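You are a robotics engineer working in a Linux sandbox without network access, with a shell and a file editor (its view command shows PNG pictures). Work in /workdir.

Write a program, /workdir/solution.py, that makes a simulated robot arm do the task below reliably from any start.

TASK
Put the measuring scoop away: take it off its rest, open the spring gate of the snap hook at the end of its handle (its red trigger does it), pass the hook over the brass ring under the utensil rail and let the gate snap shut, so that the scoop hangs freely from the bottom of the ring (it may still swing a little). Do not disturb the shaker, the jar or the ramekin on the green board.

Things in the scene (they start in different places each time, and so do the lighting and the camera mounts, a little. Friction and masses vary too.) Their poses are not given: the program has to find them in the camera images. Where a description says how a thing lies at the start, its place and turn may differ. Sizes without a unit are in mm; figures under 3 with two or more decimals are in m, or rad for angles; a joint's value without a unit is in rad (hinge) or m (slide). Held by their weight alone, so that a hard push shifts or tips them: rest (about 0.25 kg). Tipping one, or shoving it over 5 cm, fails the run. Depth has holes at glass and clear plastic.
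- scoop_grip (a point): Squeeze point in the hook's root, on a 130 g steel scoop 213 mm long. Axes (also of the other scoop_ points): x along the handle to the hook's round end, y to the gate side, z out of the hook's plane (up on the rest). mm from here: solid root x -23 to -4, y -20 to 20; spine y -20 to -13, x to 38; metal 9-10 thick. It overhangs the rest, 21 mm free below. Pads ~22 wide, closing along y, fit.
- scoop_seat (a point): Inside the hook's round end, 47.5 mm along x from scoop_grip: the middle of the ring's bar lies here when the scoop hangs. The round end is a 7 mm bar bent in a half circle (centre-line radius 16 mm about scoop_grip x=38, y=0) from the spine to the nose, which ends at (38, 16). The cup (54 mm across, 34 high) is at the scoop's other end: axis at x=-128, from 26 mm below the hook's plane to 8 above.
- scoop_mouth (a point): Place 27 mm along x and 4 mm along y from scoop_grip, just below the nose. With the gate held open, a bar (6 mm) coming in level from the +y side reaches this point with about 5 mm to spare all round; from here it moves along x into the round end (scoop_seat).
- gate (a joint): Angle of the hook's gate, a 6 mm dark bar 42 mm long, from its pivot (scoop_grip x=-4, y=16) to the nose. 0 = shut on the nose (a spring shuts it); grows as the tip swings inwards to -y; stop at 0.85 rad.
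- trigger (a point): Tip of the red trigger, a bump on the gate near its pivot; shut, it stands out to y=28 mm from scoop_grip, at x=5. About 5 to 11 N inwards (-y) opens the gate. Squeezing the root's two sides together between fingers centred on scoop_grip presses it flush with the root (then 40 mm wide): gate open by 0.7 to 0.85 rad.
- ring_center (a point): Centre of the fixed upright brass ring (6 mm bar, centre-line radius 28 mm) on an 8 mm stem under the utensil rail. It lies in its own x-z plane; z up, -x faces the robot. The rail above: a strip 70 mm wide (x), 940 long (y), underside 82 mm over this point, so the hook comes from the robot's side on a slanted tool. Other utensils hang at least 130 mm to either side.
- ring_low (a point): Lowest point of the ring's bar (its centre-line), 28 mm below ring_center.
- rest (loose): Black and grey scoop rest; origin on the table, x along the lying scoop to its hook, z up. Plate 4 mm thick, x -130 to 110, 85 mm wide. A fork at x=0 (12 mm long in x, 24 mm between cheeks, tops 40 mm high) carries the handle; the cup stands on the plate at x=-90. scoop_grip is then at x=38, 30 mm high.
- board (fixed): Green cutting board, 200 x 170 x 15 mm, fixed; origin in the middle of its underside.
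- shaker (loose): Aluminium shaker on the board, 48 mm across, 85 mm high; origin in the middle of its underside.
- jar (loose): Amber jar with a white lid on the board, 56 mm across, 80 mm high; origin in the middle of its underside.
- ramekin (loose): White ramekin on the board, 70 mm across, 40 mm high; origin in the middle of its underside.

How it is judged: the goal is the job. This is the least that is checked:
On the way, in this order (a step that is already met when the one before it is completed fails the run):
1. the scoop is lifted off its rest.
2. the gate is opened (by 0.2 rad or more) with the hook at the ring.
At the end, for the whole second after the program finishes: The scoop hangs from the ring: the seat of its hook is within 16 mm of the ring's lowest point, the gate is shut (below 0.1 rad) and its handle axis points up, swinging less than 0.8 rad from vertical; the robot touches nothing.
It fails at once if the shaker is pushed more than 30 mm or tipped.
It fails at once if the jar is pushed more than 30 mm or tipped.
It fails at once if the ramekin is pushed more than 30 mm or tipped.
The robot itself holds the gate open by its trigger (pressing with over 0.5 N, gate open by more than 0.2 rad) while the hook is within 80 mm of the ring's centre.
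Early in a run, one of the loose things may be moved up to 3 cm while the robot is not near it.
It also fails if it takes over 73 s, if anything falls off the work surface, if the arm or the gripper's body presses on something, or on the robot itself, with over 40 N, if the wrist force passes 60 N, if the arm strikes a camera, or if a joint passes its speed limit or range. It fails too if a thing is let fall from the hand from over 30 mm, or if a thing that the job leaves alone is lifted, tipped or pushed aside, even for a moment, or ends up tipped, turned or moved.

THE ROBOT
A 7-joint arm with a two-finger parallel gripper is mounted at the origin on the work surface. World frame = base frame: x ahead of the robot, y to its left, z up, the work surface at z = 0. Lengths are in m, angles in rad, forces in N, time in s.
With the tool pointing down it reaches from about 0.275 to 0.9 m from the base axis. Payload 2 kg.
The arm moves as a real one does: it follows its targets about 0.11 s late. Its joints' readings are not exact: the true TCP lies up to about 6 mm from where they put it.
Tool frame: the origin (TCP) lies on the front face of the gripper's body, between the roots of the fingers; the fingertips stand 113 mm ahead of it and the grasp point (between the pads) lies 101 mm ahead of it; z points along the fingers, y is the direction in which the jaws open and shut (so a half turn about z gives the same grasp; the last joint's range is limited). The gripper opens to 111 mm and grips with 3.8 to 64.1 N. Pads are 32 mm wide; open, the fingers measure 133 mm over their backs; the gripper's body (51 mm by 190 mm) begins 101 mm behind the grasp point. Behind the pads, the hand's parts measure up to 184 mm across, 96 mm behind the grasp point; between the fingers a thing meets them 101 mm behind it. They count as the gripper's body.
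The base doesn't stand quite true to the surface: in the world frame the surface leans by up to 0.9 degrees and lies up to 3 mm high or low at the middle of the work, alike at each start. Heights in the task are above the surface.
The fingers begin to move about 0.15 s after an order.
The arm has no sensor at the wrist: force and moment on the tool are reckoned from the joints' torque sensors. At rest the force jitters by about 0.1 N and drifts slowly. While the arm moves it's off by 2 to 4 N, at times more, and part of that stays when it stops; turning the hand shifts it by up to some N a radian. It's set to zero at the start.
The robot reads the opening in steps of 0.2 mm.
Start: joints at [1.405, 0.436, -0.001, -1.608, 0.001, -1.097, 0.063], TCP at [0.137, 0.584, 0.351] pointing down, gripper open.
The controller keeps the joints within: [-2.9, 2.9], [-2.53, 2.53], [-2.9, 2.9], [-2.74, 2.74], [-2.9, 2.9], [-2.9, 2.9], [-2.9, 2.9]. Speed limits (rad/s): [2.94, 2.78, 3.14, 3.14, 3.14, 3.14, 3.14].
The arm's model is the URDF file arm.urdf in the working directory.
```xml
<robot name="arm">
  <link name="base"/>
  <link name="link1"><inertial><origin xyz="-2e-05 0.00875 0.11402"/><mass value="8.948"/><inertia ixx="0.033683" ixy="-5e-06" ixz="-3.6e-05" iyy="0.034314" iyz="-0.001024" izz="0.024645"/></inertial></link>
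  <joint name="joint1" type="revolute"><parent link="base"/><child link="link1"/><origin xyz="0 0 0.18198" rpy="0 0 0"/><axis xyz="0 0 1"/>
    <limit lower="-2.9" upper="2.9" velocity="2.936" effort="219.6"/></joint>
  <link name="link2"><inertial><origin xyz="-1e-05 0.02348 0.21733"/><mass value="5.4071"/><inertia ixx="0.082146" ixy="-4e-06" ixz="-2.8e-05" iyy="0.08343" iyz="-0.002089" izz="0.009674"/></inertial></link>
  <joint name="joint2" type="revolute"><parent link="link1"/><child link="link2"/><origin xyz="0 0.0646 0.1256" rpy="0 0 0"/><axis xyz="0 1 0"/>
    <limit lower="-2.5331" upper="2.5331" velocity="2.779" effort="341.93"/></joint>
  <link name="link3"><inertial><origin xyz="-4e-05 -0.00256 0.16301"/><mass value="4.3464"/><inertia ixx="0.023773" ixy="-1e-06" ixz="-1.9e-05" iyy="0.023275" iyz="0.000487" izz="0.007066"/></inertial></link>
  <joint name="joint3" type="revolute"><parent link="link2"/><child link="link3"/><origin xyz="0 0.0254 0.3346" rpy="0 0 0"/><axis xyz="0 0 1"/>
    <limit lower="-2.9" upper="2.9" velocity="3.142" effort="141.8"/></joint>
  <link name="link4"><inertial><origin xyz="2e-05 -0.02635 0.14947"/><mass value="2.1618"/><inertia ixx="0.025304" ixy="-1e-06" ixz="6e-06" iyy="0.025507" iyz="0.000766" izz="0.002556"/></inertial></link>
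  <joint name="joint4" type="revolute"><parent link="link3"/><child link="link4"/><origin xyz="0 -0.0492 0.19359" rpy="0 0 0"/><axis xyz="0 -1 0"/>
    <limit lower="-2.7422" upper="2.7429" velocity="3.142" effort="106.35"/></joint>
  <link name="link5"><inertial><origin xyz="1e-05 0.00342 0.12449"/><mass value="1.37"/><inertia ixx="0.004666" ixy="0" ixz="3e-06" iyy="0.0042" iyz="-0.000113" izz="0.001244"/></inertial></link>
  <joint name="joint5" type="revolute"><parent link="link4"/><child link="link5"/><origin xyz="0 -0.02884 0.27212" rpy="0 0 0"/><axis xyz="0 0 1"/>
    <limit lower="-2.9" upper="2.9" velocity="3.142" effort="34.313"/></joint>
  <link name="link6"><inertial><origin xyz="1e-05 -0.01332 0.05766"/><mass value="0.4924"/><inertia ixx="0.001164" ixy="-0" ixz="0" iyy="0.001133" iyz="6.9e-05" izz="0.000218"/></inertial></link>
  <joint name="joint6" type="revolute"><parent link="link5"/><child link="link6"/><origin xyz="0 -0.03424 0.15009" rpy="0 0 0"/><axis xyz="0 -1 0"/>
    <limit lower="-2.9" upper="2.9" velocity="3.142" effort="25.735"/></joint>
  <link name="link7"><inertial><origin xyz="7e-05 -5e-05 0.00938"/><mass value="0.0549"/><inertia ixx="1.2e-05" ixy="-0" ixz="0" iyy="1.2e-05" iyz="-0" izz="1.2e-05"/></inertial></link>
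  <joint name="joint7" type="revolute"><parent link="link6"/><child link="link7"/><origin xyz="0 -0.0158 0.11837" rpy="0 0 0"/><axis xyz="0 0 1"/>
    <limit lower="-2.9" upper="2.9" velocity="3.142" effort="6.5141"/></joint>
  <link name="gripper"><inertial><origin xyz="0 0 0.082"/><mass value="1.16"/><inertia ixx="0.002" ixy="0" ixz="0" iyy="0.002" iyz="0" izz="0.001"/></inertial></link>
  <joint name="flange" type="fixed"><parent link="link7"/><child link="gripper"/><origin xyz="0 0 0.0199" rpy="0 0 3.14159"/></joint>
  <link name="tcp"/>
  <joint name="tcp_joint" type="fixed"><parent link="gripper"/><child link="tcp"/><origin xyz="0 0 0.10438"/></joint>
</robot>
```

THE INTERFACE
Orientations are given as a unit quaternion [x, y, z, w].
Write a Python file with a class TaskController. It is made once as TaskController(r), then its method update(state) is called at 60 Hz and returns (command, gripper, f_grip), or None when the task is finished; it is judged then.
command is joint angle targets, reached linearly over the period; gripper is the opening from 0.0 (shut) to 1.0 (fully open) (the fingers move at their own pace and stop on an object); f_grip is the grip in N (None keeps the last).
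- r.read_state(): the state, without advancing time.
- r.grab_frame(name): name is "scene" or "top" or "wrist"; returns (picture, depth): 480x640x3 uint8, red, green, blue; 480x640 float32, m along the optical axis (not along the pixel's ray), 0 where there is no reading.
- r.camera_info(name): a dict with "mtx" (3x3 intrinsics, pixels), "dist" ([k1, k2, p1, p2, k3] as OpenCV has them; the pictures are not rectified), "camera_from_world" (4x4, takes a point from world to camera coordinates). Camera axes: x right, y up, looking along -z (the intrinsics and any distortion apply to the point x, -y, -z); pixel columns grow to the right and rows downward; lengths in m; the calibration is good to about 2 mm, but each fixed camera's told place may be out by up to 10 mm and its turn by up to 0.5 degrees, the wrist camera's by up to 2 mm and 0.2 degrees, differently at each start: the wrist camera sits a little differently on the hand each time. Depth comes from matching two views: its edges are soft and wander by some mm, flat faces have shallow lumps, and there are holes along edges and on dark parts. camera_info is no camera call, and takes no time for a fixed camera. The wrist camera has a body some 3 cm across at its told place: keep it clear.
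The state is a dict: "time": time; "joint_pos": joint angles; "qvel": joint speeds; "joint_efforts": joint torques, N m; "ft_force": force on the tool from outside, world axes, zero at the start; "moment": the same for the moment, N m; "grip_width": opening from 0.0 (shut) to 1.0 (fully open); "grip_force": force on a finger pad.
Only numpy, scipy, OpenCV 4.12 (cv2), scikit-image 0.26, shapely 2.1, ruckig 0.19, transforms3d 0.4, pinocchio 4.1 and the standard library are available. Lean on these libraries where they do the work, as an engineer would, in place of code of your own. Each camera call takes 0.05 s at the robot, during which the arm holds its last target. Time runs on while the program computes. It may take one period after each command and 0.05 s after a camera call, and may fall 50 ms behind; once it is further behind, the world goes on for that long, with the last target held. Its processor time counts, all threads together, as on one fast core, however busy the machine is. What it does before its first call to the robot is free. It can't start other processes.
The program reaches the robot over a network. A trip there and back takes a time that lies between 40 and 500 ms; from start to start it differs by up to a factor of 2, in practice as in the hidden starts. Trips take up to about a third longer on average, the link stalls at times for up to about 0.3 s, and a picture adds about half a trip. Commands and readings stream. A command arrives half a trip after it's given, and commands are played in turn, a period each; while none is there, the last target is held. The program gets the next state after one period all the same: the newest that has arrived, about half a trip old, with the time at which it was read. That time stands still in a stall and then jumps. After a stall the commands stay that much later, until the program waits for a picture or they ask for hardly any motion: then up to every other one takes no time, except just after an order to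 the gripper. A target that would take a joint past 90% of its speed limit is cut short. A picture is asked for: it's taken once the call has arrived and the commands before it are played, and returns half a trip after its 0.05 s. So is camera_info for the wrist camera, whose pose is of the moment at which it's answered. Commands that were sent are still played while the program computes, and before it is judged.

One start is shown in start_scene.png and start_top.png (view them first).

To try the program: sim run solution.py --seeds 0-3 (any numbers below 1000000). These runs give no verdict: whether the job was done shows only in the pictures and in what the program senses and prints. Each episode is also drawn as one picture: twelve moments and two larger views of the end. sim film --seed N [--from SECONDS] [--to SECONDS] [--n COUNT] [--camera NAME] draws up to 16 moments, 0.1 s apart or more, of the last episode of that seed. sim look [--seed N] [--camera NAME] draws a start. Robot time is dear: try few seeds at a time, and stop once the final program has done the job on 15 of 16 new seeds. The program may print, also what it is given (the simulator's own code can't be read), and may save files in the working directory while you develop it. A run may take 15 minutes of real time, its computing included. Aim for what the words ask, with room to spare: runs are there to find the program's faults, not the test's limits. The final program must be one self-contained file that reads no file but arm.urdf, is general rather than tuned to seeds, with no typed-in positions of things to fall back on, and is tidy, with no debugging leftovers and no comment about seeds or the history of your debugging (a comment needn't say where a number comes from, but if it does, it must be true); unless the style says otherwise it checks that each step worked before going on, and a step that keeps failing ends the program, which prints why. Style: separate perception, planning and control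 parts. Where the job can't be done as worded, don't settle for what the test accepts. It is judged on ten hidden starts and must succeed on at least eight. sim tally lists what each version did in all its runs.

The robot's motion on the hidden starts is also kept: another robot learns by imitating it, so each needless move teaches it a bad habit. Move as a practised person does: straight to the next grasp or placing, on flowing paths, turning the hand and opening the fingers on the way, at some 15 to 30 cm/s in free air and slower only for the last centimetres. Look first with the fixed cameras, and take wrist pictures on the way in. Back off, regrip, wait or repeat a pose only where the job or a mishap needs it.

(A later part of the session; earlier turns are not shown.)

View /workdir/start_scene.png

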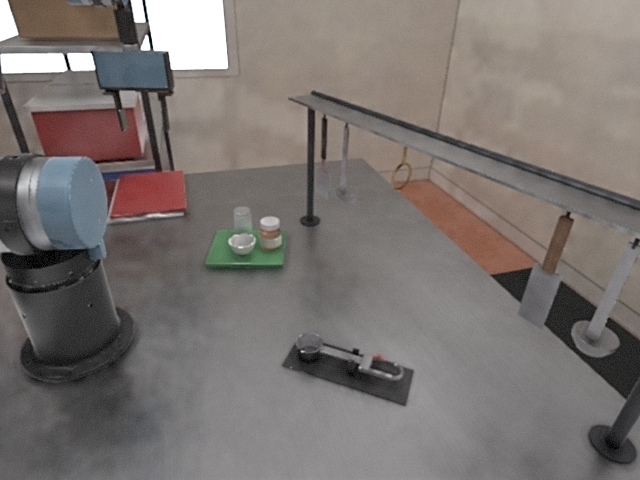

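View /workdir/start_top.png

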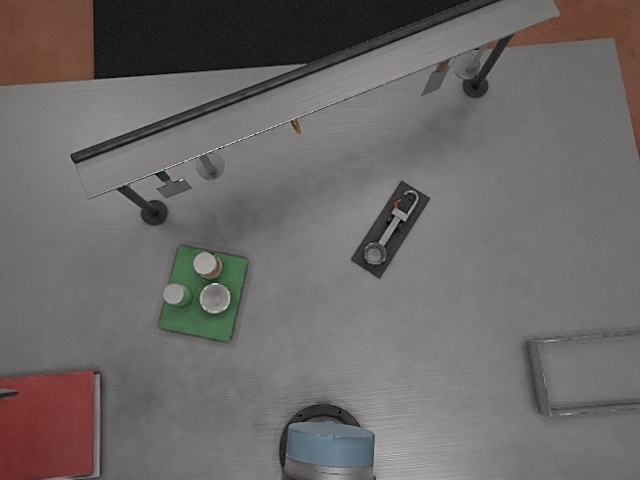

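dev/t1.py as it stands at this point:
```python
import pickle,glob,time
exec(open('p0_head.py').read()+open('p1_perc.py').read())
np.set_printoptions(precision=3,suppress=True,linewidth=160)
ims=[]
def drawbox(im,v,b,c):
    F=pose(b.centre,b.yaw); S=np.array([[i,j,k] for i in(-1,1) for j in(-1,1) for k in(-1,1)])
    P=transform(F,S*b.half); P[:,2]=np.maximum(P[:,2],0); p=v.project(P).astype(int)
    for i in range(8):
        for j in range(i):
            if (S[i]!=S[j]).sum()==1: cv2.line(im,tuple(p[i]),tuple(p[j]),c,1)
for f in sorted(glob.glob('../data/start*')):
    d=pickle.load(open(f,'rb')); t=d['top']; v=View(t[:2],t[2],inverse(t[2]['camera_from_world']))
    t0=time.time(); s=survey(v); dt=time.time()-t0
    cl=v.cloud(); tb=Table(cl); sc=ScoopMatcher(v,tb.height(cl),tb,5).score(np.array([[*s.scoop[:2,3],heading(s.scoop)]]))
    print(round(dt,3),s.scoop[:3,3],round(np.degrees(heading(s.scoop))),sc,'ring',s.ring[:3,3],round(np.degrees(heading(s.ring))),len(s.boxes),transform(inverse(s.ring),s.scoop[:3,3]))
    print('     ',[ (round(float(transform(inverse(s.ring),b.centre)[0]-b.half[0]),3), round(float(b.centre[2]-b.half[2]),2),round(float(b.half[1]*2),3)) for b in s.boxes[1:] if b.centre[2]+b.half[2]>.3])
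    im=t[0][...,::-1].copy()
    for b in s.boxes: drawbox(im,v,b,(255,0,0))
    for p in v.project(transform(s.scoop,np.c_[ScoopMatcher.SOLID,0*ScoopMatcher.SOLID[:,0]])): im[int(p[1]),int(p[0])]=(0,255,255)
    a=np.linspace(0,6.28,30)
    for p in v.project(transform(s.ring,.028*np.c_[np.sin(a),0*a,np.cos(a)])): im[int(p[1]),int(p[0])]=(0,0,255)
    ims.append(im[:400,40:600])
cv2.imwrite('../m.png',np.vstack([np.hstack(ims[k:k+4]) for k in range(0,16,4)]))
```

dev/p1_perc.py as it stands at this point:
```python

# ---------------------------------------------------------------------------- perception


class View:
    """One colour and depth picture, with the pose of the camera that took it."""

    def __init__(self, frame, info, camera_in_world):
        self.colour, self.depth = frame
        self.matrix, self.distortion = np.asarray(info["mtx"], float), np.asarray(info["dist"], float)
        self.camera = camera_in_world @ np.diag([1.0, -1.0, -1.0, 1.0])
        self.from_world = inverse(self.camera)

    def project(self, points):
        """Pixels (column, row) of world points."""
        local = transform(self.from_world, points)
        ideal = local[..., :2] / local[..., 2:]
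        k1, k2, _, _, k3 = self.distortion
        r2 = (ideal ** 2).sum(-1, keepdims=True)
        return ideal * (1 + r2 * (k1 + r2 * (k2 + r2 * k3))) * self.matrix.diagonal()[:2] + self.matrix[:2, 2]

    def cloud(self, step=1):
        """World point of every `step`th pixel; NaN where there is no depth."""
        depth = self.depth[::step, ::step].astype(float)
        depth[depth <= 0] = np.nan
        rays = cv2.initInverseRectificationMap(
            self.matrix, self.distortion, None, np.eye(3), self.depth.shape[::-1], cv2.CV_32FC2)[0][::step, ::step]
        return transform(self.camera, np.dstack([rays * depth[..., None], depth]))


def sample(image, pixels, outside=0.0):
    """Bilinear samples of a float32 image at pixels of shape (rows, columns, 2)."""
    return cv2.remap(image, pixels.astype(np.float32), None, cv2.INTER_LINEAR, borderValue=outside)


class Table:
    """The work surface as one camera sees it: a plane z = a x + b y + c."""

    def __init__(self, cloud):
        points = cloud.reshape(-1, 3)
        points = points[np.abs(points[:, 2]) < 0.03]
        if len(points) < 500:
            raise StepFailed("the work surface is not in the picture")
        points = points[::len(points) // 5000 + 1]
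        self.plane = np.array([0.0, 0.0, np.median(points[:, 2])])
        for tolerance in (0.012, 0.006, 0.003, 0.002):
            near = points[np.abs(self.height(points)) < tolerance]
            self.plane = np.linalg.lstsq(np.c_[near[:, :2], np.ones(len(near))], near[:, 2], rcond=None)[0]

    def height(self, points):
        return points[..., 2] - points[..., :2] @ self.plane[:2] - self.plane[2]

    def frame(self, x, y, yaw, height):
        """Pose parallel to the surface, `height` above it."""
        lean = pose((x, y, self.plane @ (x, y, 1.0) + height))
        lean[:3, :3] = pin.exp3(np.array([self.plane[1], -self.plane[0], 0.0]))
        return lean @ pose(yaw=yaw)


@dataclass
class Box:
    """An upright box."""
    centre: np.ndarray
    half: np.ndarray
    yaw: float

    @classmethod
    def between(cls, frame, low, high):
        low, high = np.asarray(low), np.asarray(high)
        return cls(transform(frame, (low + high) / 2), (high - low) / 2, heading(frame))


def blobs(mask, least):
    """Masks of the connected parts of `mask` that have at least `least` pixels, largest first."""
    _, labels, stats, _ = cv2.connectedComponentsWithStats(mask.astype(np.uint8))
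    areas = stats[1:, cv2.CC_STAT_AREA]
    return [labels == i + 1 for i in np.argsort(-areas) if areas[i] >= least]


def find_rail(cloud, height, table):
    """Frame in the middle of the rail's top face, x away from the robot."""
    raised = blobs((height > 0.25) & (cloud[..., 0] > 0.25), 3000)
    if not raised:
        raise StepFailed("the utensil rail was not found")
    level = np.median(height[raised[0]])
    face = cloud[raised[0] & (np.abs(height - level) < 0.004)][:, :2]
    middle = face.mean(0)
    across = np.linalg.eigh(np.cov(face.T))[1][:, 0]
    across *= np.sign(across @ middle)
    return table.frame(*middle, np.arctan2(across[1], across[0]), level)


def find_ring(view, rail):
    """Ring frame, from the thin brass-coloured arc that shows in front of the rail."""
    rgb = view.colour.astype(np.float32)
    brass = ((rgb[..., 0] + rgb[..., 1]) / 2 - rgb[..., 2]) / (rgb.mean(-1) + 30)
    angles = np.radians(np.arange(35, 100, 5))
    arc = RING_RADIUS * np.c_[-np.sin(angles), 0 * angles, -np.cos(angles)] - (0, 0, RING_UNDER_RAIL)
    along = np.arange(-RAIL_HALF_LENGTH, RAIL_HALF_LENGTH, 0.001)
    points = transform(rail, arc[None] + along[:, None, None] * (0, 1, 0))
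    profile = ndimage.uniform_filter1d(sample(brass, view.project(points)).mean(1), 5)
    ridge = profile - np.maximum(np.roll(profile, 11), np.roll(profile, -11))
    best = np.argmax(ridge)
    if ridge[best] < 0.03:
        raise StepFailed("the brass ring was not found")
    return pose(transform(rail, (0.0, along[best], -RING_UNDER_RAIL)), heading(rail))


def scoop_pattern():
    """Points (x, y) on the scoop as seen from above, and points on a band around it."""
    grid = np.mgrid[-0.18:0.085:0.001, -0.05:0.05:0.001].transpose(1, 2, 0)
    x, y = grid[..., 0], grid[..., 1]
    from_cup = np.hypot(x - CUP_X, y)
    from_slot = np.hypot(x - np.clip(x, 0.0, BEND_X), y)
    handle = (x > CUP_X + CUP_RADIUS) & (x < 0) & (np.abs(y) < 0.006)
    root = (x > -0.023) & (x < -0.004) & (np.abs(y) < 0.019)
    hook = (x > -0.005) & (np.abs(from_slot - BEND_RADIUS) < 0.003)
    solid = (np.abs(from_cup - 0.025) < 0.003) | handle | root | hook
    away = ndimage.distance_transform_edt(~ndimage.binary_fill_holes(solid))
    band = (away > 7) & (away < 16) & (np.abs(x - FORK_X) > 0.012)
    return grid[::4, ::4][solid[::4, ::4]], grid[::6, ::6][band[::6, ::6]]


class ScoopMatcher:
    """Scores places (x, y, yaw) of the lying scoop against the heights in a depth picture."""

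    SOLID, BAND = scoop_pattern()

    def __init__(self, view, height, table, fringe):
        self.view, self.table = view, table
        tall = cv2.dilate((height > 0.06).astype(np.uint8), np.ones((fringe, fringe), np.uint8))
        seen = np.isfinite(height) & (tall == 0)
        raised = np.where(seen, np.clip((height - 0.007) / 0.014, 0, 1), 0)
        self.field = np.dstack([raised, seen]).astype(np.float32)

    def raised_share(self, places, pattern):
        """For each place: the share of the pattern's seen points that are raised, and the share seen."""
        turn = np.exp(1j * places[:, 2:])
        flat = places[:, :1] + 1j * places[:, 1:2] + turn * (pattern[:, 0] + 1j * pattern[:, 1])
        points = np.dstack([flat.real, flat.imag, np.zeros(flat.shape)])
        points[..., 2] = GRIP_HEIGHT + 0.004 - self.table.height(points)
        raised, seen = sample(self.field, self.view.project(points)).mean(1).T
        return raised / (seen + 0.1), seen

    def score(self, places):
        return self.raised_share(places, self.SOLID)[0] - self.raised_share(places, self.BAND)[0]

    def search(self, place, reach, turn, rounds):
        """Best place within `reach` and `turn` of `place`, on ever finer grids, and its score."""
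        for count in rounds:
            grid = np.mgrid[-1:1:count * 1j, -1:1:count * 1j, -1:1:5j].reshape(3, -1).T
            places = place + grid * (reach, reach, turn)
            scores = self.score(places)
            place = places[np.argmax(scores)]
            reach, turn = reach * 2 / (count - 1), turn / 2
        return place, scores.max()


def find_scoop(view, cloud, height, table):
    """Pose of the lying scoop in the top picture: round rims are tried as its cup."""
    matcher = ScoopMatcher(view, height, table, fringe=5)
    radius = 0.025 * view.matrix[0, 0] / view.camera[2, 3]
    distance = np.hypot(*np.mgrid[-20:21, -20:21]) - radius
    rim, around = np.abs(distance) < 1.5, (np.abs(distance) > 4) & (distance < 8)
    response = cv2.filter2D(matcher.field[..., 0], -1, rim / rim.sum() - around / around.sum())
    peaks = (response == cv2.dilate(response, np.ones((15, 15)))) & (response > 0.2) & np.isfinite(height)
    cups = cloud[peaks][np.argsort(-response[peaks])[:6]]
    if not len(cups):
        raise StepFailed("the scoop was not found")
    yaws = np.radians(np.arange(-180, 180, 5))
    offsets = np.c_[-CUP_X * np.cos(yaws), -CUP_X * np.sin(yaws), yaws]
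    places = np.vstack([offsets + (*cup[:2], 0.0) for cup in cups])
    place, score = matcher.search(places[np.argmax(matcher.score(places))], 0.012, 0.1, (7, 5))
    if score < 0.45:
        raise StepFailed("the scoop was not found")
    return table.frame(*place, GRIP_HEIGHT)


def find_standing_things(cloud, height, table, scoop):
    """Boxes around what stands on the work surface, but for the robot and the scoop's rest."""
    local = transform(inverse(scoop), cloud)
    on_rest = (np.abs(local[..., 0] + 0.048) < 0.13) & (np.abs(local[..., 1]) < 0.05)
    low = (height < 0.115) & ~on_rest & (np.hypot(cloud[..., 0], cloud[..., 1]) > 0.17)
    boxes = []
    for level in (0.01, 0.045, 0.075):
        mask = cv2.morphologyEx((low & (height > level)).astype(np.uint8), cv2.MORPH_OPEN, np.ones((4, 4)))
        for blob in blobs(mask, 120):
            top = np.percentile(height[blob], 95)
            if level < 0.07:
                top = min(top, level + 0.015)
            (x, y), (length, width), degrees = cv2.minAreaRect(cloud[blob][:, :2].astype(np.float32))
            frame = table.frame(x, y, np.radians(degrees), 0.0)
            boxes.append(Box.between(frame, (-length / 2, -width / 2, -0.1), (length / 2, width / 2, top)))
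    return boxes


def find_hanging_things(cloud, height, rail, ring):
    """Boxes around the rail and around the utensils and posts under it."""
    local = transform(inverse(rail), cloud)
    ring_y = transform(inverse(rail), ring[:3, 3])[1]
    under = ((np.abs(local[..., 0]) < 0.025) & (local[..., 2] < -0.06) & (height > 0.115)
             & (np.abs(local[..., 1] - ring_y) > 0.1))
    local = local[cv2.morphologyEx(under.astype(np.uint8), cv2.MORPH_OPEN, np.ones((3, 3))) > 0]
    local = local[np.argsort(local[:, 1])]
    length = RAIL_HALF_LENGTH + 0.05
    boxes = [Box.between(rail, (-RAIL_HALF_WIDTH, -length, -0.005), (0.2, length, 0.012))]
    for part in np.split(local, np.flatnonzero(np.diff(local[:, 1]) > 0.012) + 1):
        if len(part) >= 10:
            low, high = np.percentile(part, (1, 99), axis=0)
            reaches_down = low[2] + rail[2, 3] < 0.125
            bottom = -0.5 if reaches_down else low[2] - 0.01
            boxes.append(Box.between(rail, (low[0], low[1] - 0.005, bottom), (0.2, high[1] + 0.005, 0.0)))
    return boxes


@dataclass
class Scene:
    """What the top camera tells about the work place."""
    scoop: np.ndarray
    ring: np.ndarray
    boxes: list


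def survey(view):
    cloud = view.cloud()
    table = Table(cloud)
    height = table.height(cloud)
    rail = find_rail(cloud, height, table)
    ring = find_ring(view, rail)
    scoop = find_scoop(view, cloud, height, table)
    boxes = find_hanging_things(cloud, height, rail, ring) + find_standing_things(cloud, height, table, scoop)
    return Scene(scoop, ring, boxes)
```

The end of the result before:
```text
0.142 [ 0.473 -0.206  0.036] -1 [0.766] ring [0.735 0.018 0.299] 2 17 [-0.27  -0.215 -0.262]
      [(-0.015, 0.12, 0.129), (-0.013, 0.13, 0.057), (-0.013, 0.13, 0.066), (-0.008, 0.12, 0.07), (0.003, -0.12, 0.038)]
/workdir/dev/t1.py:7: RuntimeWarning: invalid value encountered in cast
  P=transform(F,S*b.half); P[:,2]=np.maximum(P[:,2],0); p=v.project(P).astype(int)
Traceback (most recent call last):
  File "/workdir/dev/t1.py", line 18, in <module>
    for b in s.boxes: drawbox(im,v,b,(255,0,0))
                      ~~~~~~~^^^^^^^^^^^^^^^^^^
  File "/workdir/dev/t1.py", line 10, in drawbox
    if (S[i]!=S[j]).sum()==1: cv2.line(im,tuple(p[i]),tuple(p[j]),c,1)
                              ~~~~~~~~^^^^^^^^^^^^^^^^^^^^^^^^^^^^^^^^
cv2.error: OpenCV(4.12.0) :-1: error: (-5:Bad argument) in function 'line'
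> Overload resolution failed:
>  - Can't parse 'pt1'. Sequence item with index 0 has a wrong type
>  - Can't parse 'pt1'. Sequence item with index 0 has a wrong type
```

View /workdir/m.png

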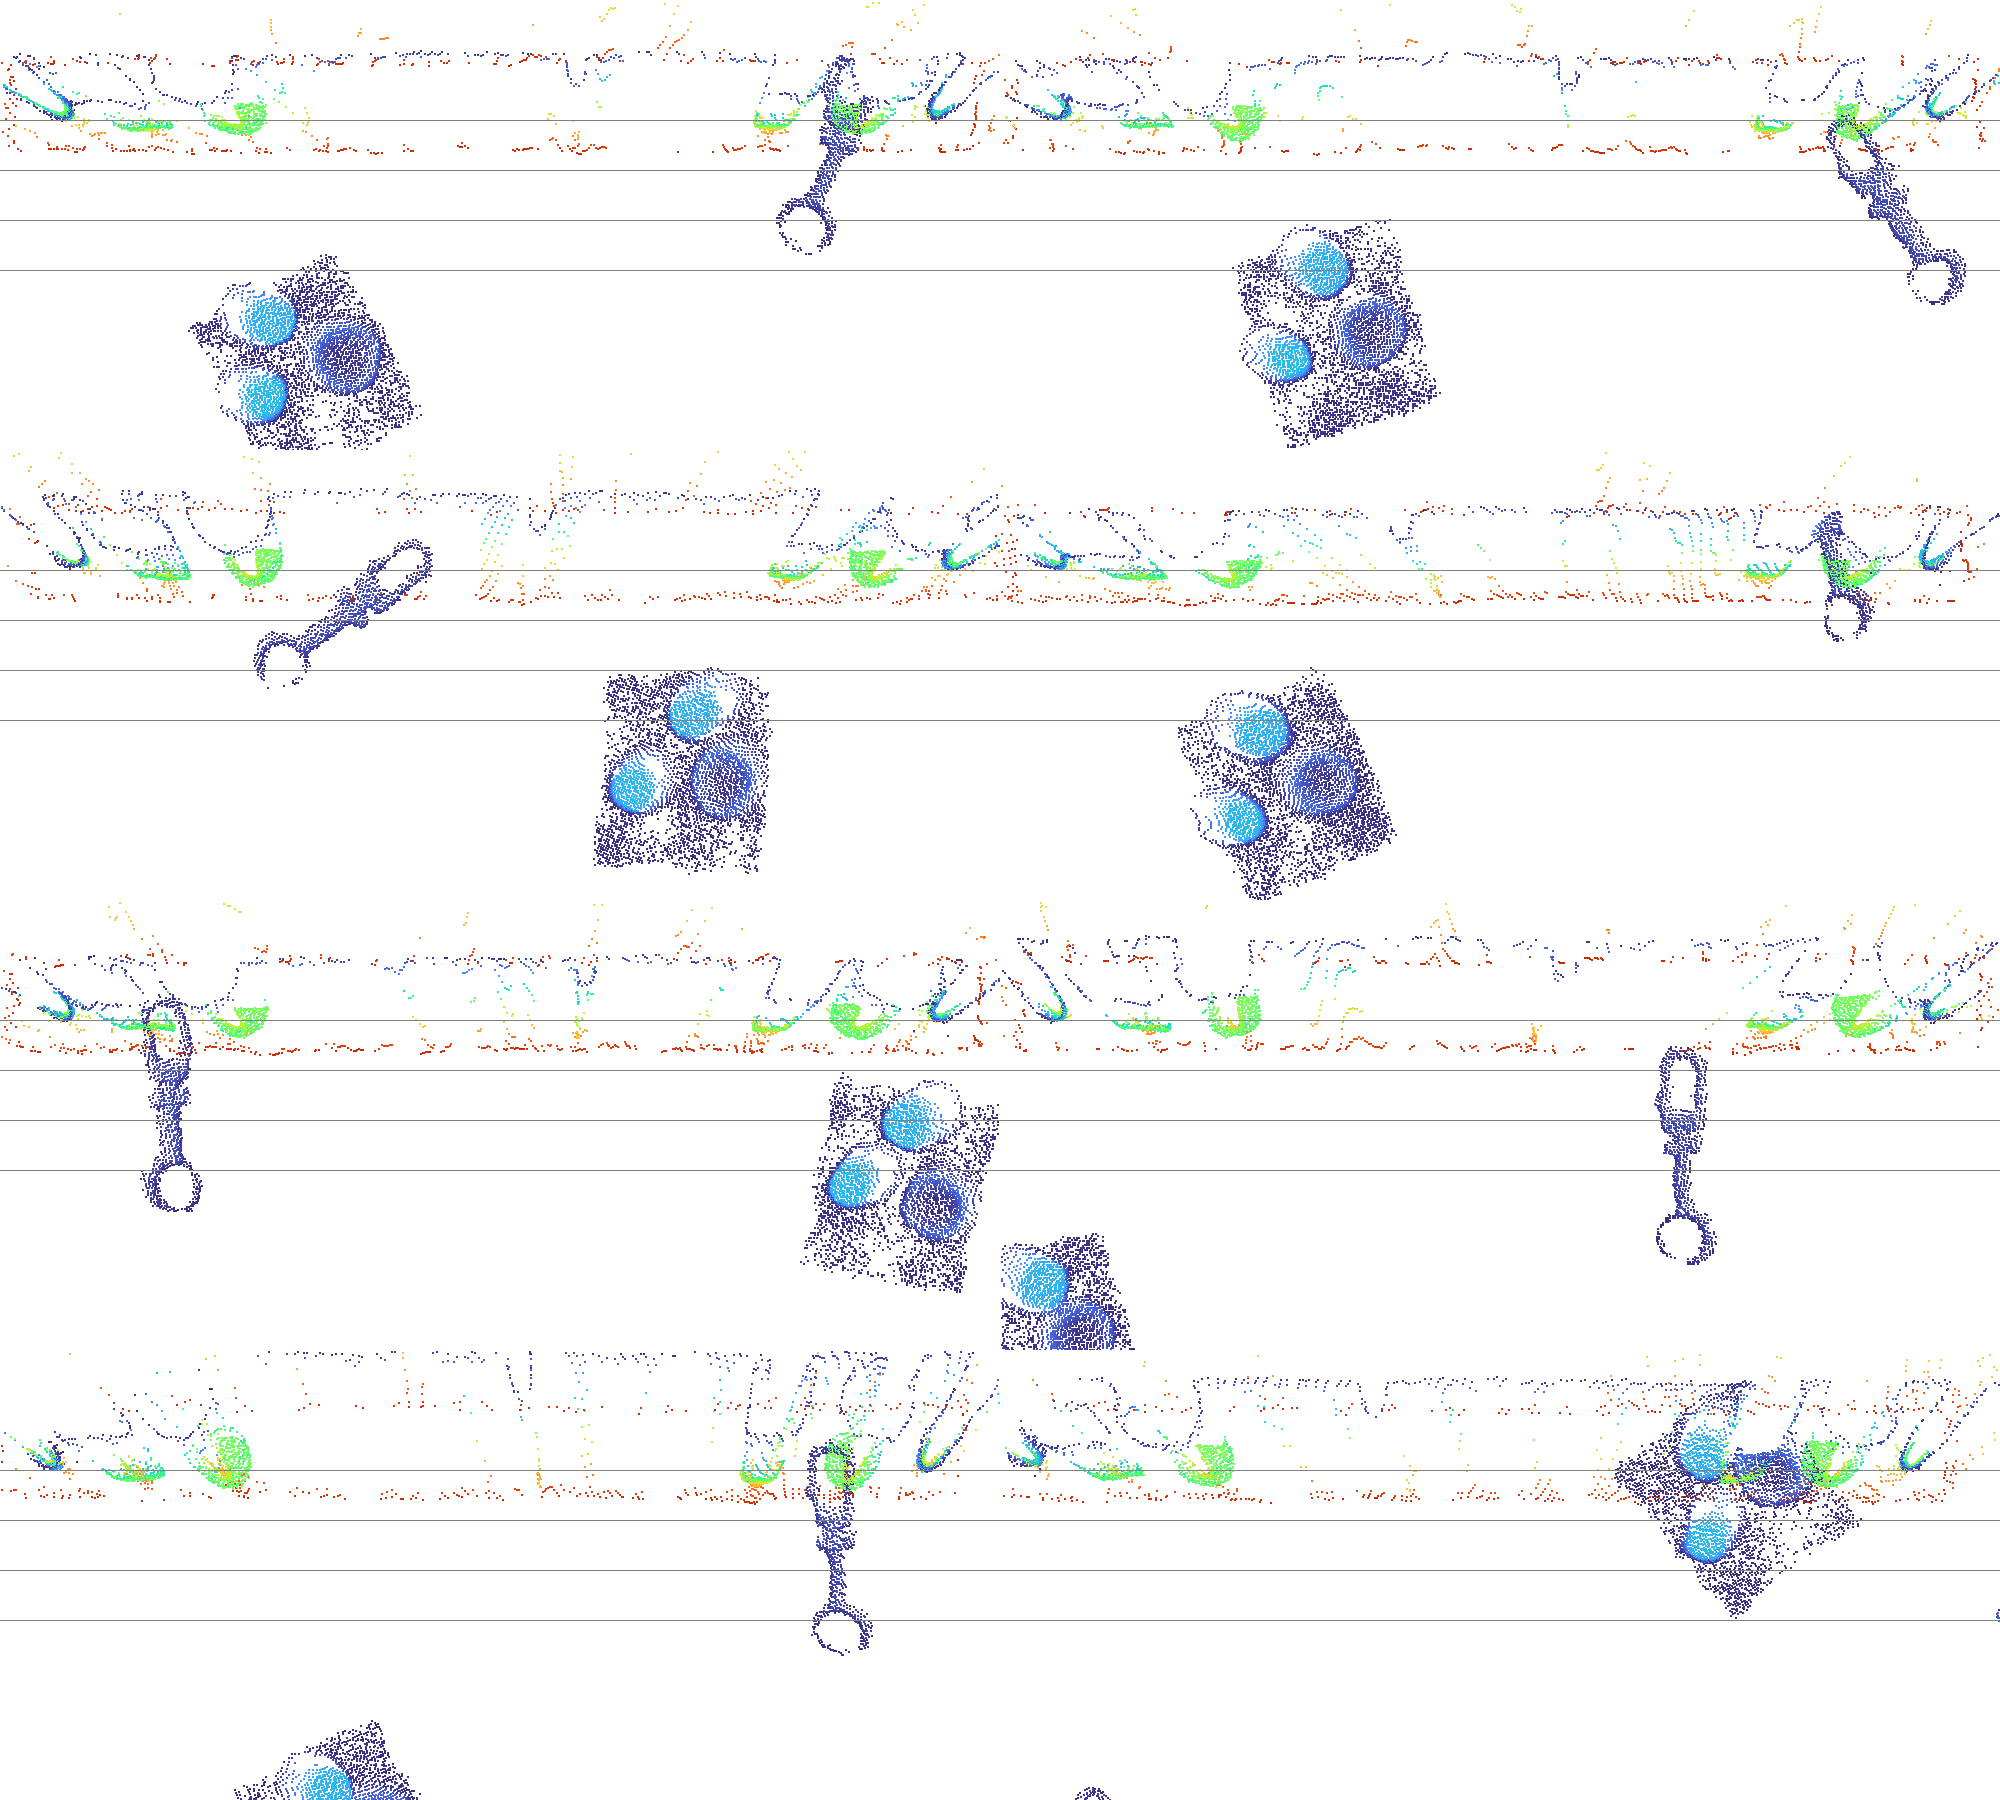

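```bash
cd /workdir/dev; python3 - <<'E'
s=open('p1_perc.py').read()
s=s.replace("np.ones((4, 4))","np.ones((3, 3))")
s=s.replace('''    """Frame in the middle of the rail's top face, x away from the robot."""''','''    """Frame in the middle of the rail's top face (x away from the robot), and the y of its two ends."""''')
s=s.replace('''    return table.frame(*middle, np.arctan2(across[1], across[0]), level)
''','''    ends = np.percentile((face - middle) @ (-across[1], across[0]), (0.2, 99.8))
    return table.frame(*middle, np.arctan2(across[1], across[0]), level), ends
''')
a=s.index("def find_hanging"); b=s.index("@dataclass\nclass Scene")
s=s[:a]+'''def find_rail_things(cloud, height, rail, ends, ring):
    """Boxes around the rail, its posts and the utensils, drawn out away from the robot."""
    far, ground = 0.3, -0.5
    boxes = [Box.between(rail, (-RAIL_HALF_WIDTH, ends[0], -0.005), (far, ends[1], 0.012)),
             Box.between(rail, (-0.005, ends[0], ground), (far, ends[0] + 0.05, 0.0)),
             Box.between(rail, (-0.005, ends[1] - 0.05, ground), (far, ends[1], 0.0))]
    local = transform(inverse(rail), cloud)
    under = (np.abs(local[..., 0]) < 0.025) & (local[..., 2] < -0.06) & (height > 0.115)
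    local = local[cv2.morphologyEx(under.astype(np.uint8), cv2.MORPH_OPEN, np.ones((3, 3))) > 0]
    beside = local[:, 1] - transform(inverse(rail), ring[:3, 3])[1]
    for utensils in (local[beside > 0.1], local[beside < -0.1]):
        if len(utensils) >= 10:
            low, high = np.percentile(utensils, (0.5, 99.5), axis=0)
            boxes.append(Box.between(rail, low - (0.0, 0.005, 0.0), (far, high[1] + 0.005, 0.0)))
    return boxes


'''+s[b:]
s=s.replace("rail = find_rail(","rail, ends = find_rail(").replace("find_hanging_things(cloud, height, rail, ring)","find_rail_things(cloud, height, rail, ends, ring)")
open('p1_perc.py','w').write(s)
E
OMP_NUM_THREADS=1 python3 t1.py
```

View /workdir/m.png

```text
0.142 [ 0.473 -0.206  0.036] -1 [0.766] ring [0.735 0.018 0.299] 2 16 [-0.27  -0.215 -0.262]
      [(-0.006, -0.12, 0.05), (-0.006, -0.12, 0.05), (-0.013, 0.12, 0.227), (-0.016, 0.12, 0.211)]
0.118 [0.479 0.175 0.03 ] 9 [0.778] ring [0.664 0.056 0.289] 20 15 [-0.135  0.174 -0.26 ]
      [(-0.007, -0.13, 0.05), (-0.007, -0.12, 0.05), (-0.016, 0.12, 0.23), (-0.016, 0.11, 0.217)]
0.116 [ 0.503 -0.159  0.04 ] 9 [0.735] ring [0.699 0.044 0.298] -9 15 [-0.161 -0.232 -0.259]
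      [(-0.007, -0.11, 0.05), (-0.007, -0.12, 0.05), (-0.015, 0.12, 0.23), (-0.017, 0.13, 0.21)]
0.113 [ 0.485 -0.177  0.034] 1 [0.781] ring [0.663 0.061 0.295] -15 14 [-0.108 -0.277 -0.261]
      [(-0.007, -0.12, 0.05), (-0.007, -0.12, 0.05), (-0.02, 0.12, 0.228), (-0.017, 0.12, 0.21)]
0.117 [0.476 0.292 0.018] 1 [0.793] ring [0.621 0.024 0.281] 9 14 [-0.101  0.287 -0.263]
      [(-0.007, -0.14, 0.05), (-0.007, -0.14, 0.05), (-0.014, 0.11, 0.217), (-0.017, 0.1, 0.212)]
0.112 [ 0.522 -0.277  0.026] -31 [0.763] ring [ 0.618 -0.028  0.288] 6 14 [-0.122 -0.237 -0.263]
      [(-0.007, -0.13, 0.05), (-0.007, -0.13, 0.05), (-0.015, 0.11, 0.231), (-0.017, 0.11, 0.208)]
0.115 [0.443 0.115 0.039] -9 [0.726] ring [0.657 0.194 0.299] 9 17 [-0.223 -0.045 -0.26 ]
      [(-0.006, -0.12, 0.05), (-0.006, -0.12, 0.05), (-0.013, 0.13, 0.231), (-0.015, 0.13, 0.212)]
0.114 [ 0.539 -0.24   0.041] 39 [0.795] ring [0.548 0.088 0.3  ] 22 15 [-0.13  -0.302 -0.259]
      [(-0.007, -0.11, 0.05), (-0.007, -0.12, 0.05), (-0.015, 0.12, 0.228), (-0.02, 0.13, 0.211)]
0.11 [ 0.554 -0.317  0.026] -25 [0.725] ring [ 0.576 -0.05   0.287] -7 14 [ 0.012 -0.268 -0.261]
      [(-0.006, -0.13, 0.05), (-0.006, -0.13, 0.05), (-0.016, 0.1, 0.243), (-0.013, 0.12, 0.204)]
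0.109 [0.563 0.152 0.032] -34 [0.785] ring [0.621 0.024 0.296] 17 14 [-0.017  0.14  -0.264]
      [(-0.006, -0.12, 0.05), (-0.006, -0.12, 0.05), (-0.017, 0.12, 0.227), (-0.016, 0.12, 0.217)]
0.11 [0.566 0.349 0.03 ] -2 [0.77] ring [ 0.575 -0.057  0.295] -4 14 [-0.038  0.404 -0.265]
      [(-0.008, -0.12, 0.05), (-0.008, -0.12, 0.05), (-0.018, 0.12, 0.232), (-0.019, 0.12, 0.21)]
0.107 [ 0.576 -0.344  0.033] -18 [0.768] ring [ 0.717 -0.088  0.292] -22 15 [-0.035 -0.29  -0.259]
      [(-0.007, -0.12, 0.05), (-0.007, -0.13, 0.05), (-0.015, 0.11, 0.228), (-0.018, 0.12, 0.208)]
0.116 [ 0.508 -0.321  0.027] 24 [0.792] ring [ 0.602 -0.04   0.289] -9 14 [-0.049 -0.292 -0.263]
      [(-0.007, -0.13, 0.05), (-0.007, -0.13, 0.05), (-0.018, 0.11, 0.23), (-0.018, 0.11, 0.197)]
0.115 [ 0.58  -0.308  0.036] -3 [0.636] ring [0.586 0.083 0.296] -13 14 [ 0.08  -0.382 -0.26 ]
      [(-0.007, -0.12, 0.05), (-0.007, -0.12, 0.05), (-0.018, 0.12, 0.227), (-0.015, 0.12, 0.202)]
0.111 [ 0.54 -0.26  0.03] 1 [0.79] ring [ 0.628 -0.111  0.292] 0 14 [-0.089 -0.148 -0.262]
      [(-0.008, -0.13, 0.05), (-0.008, -0.12, 0.05), (-0.013, 0.12, 0.219), (-0.016, 0.11, 0.209)]
0.119 [0.549 0.355 0.033] -21 [0.774] ring [ 0.67  -0.113  0.295] -37 14 [-0.377  0.302 -0.262]
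      [(-0.006, -0.12, 0.05), (-0.006, -0.12, 0.05), (-0.015, 0.12, 0.221), (-0.015, 0.12, 0.213)]
```

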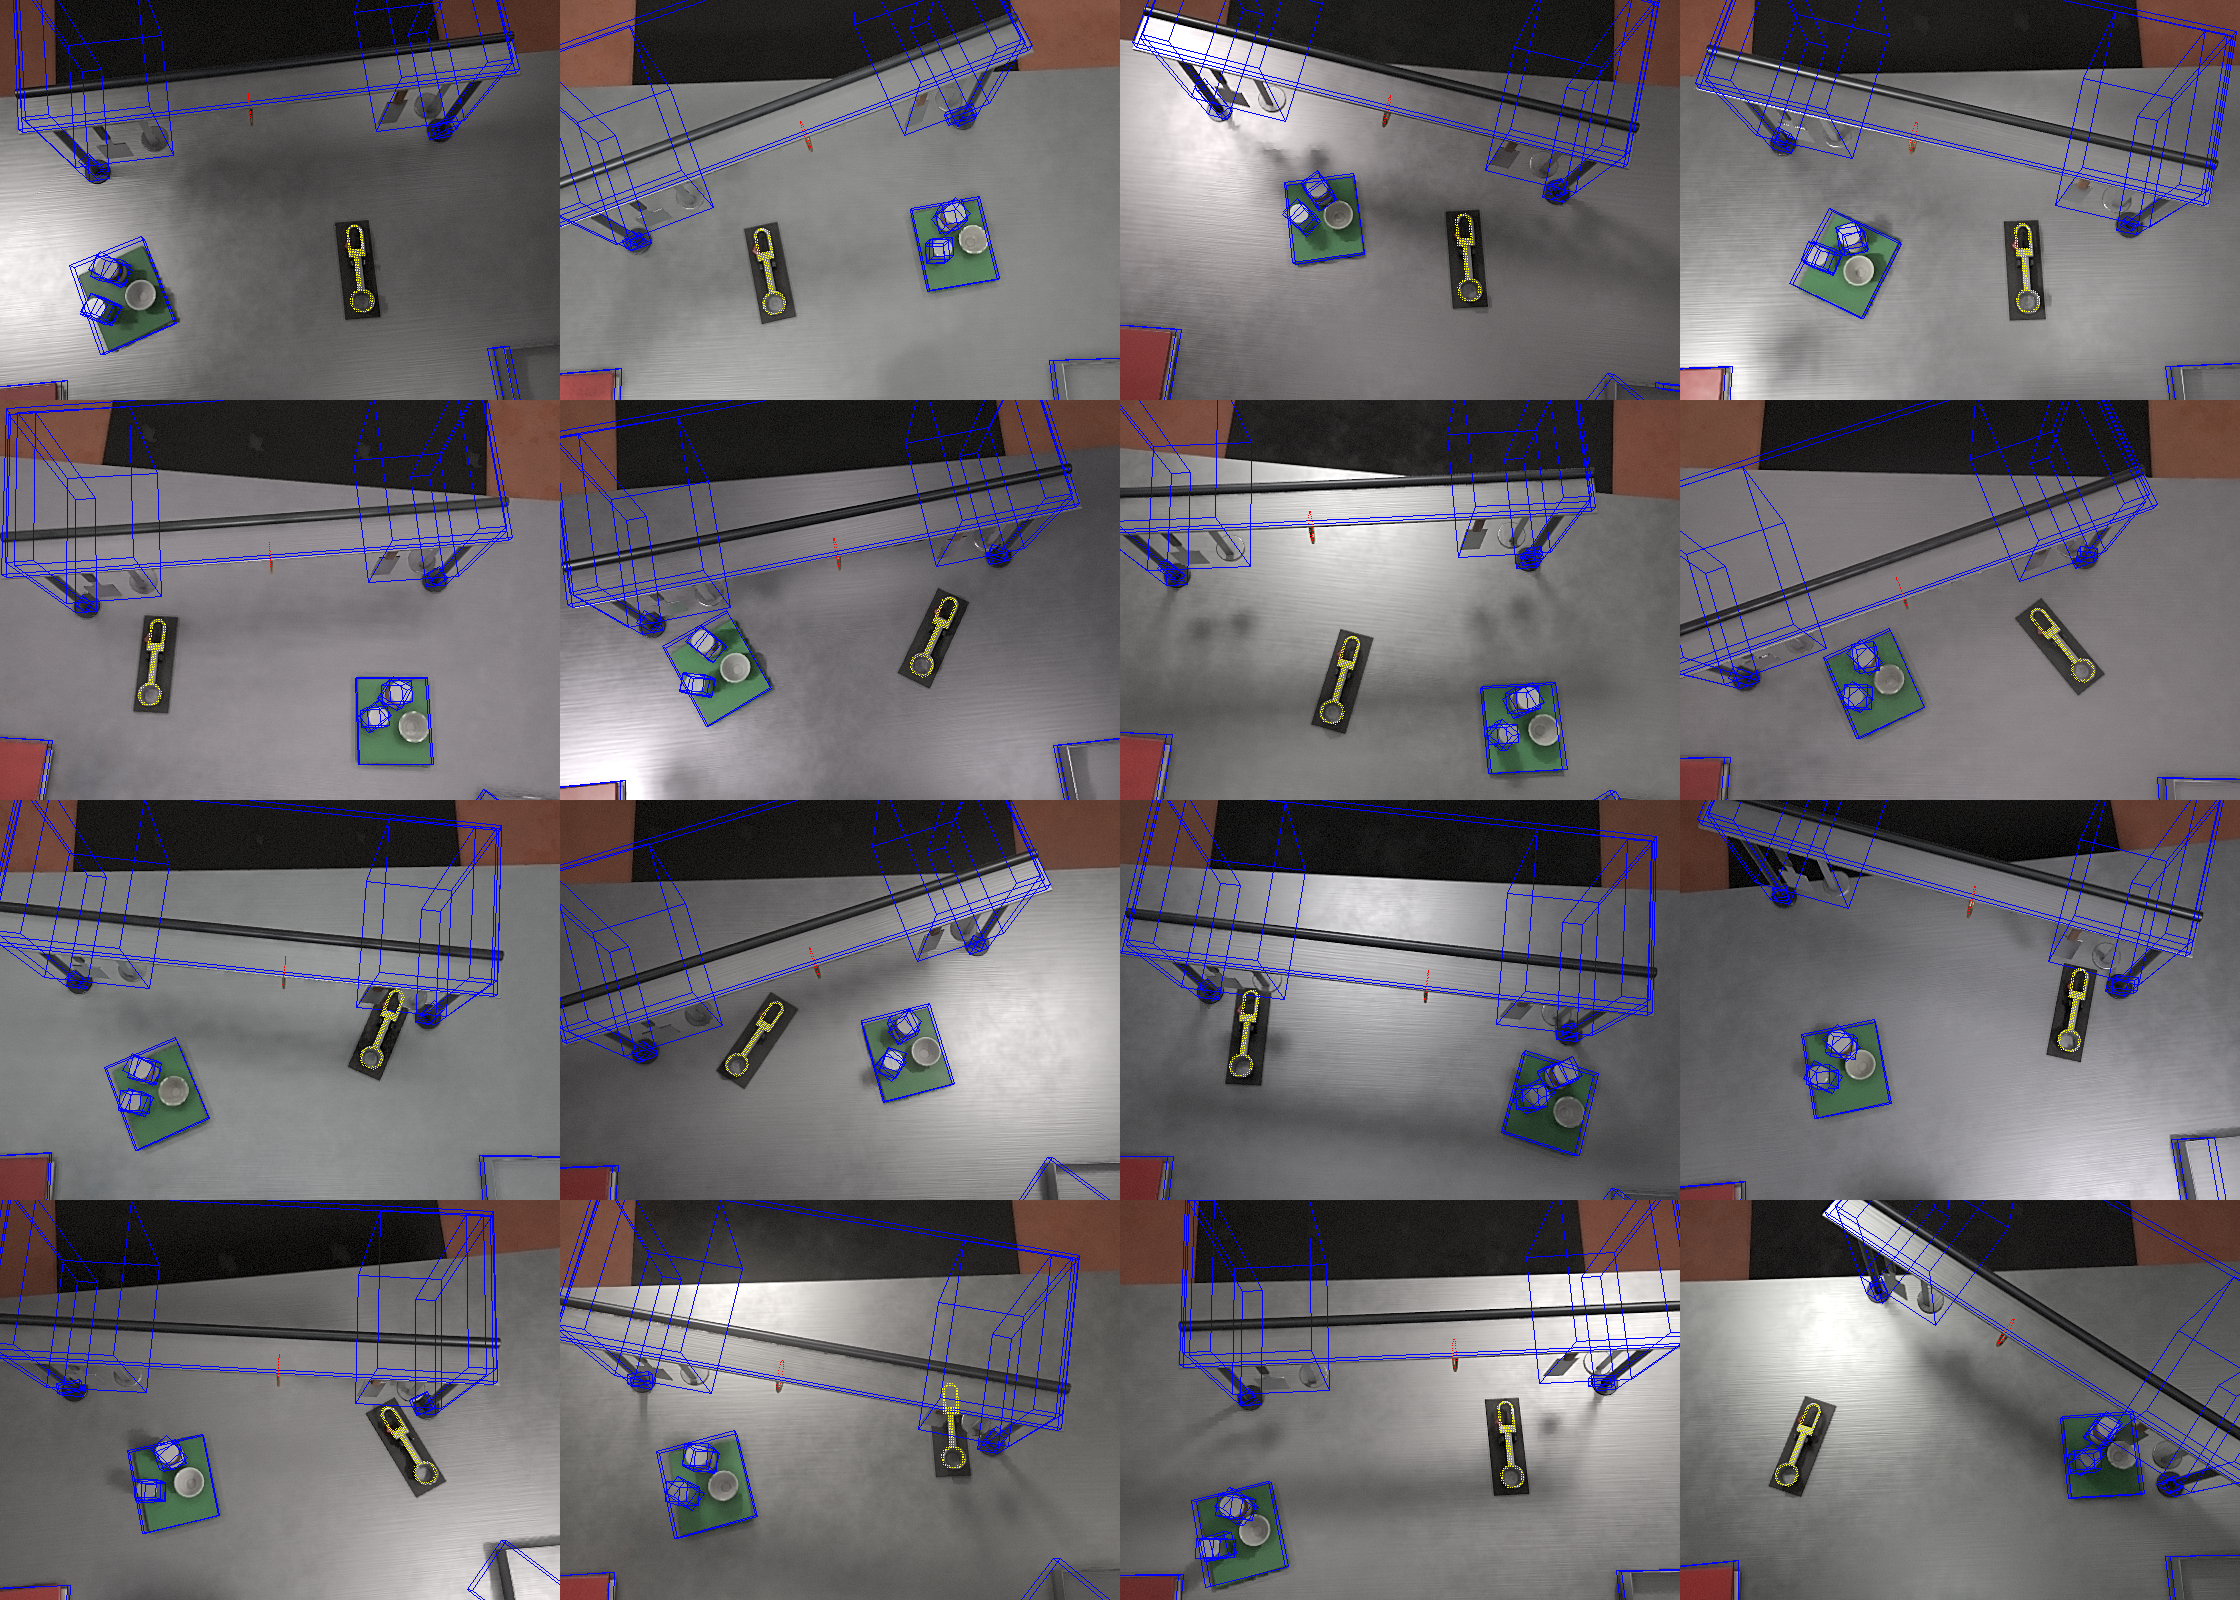

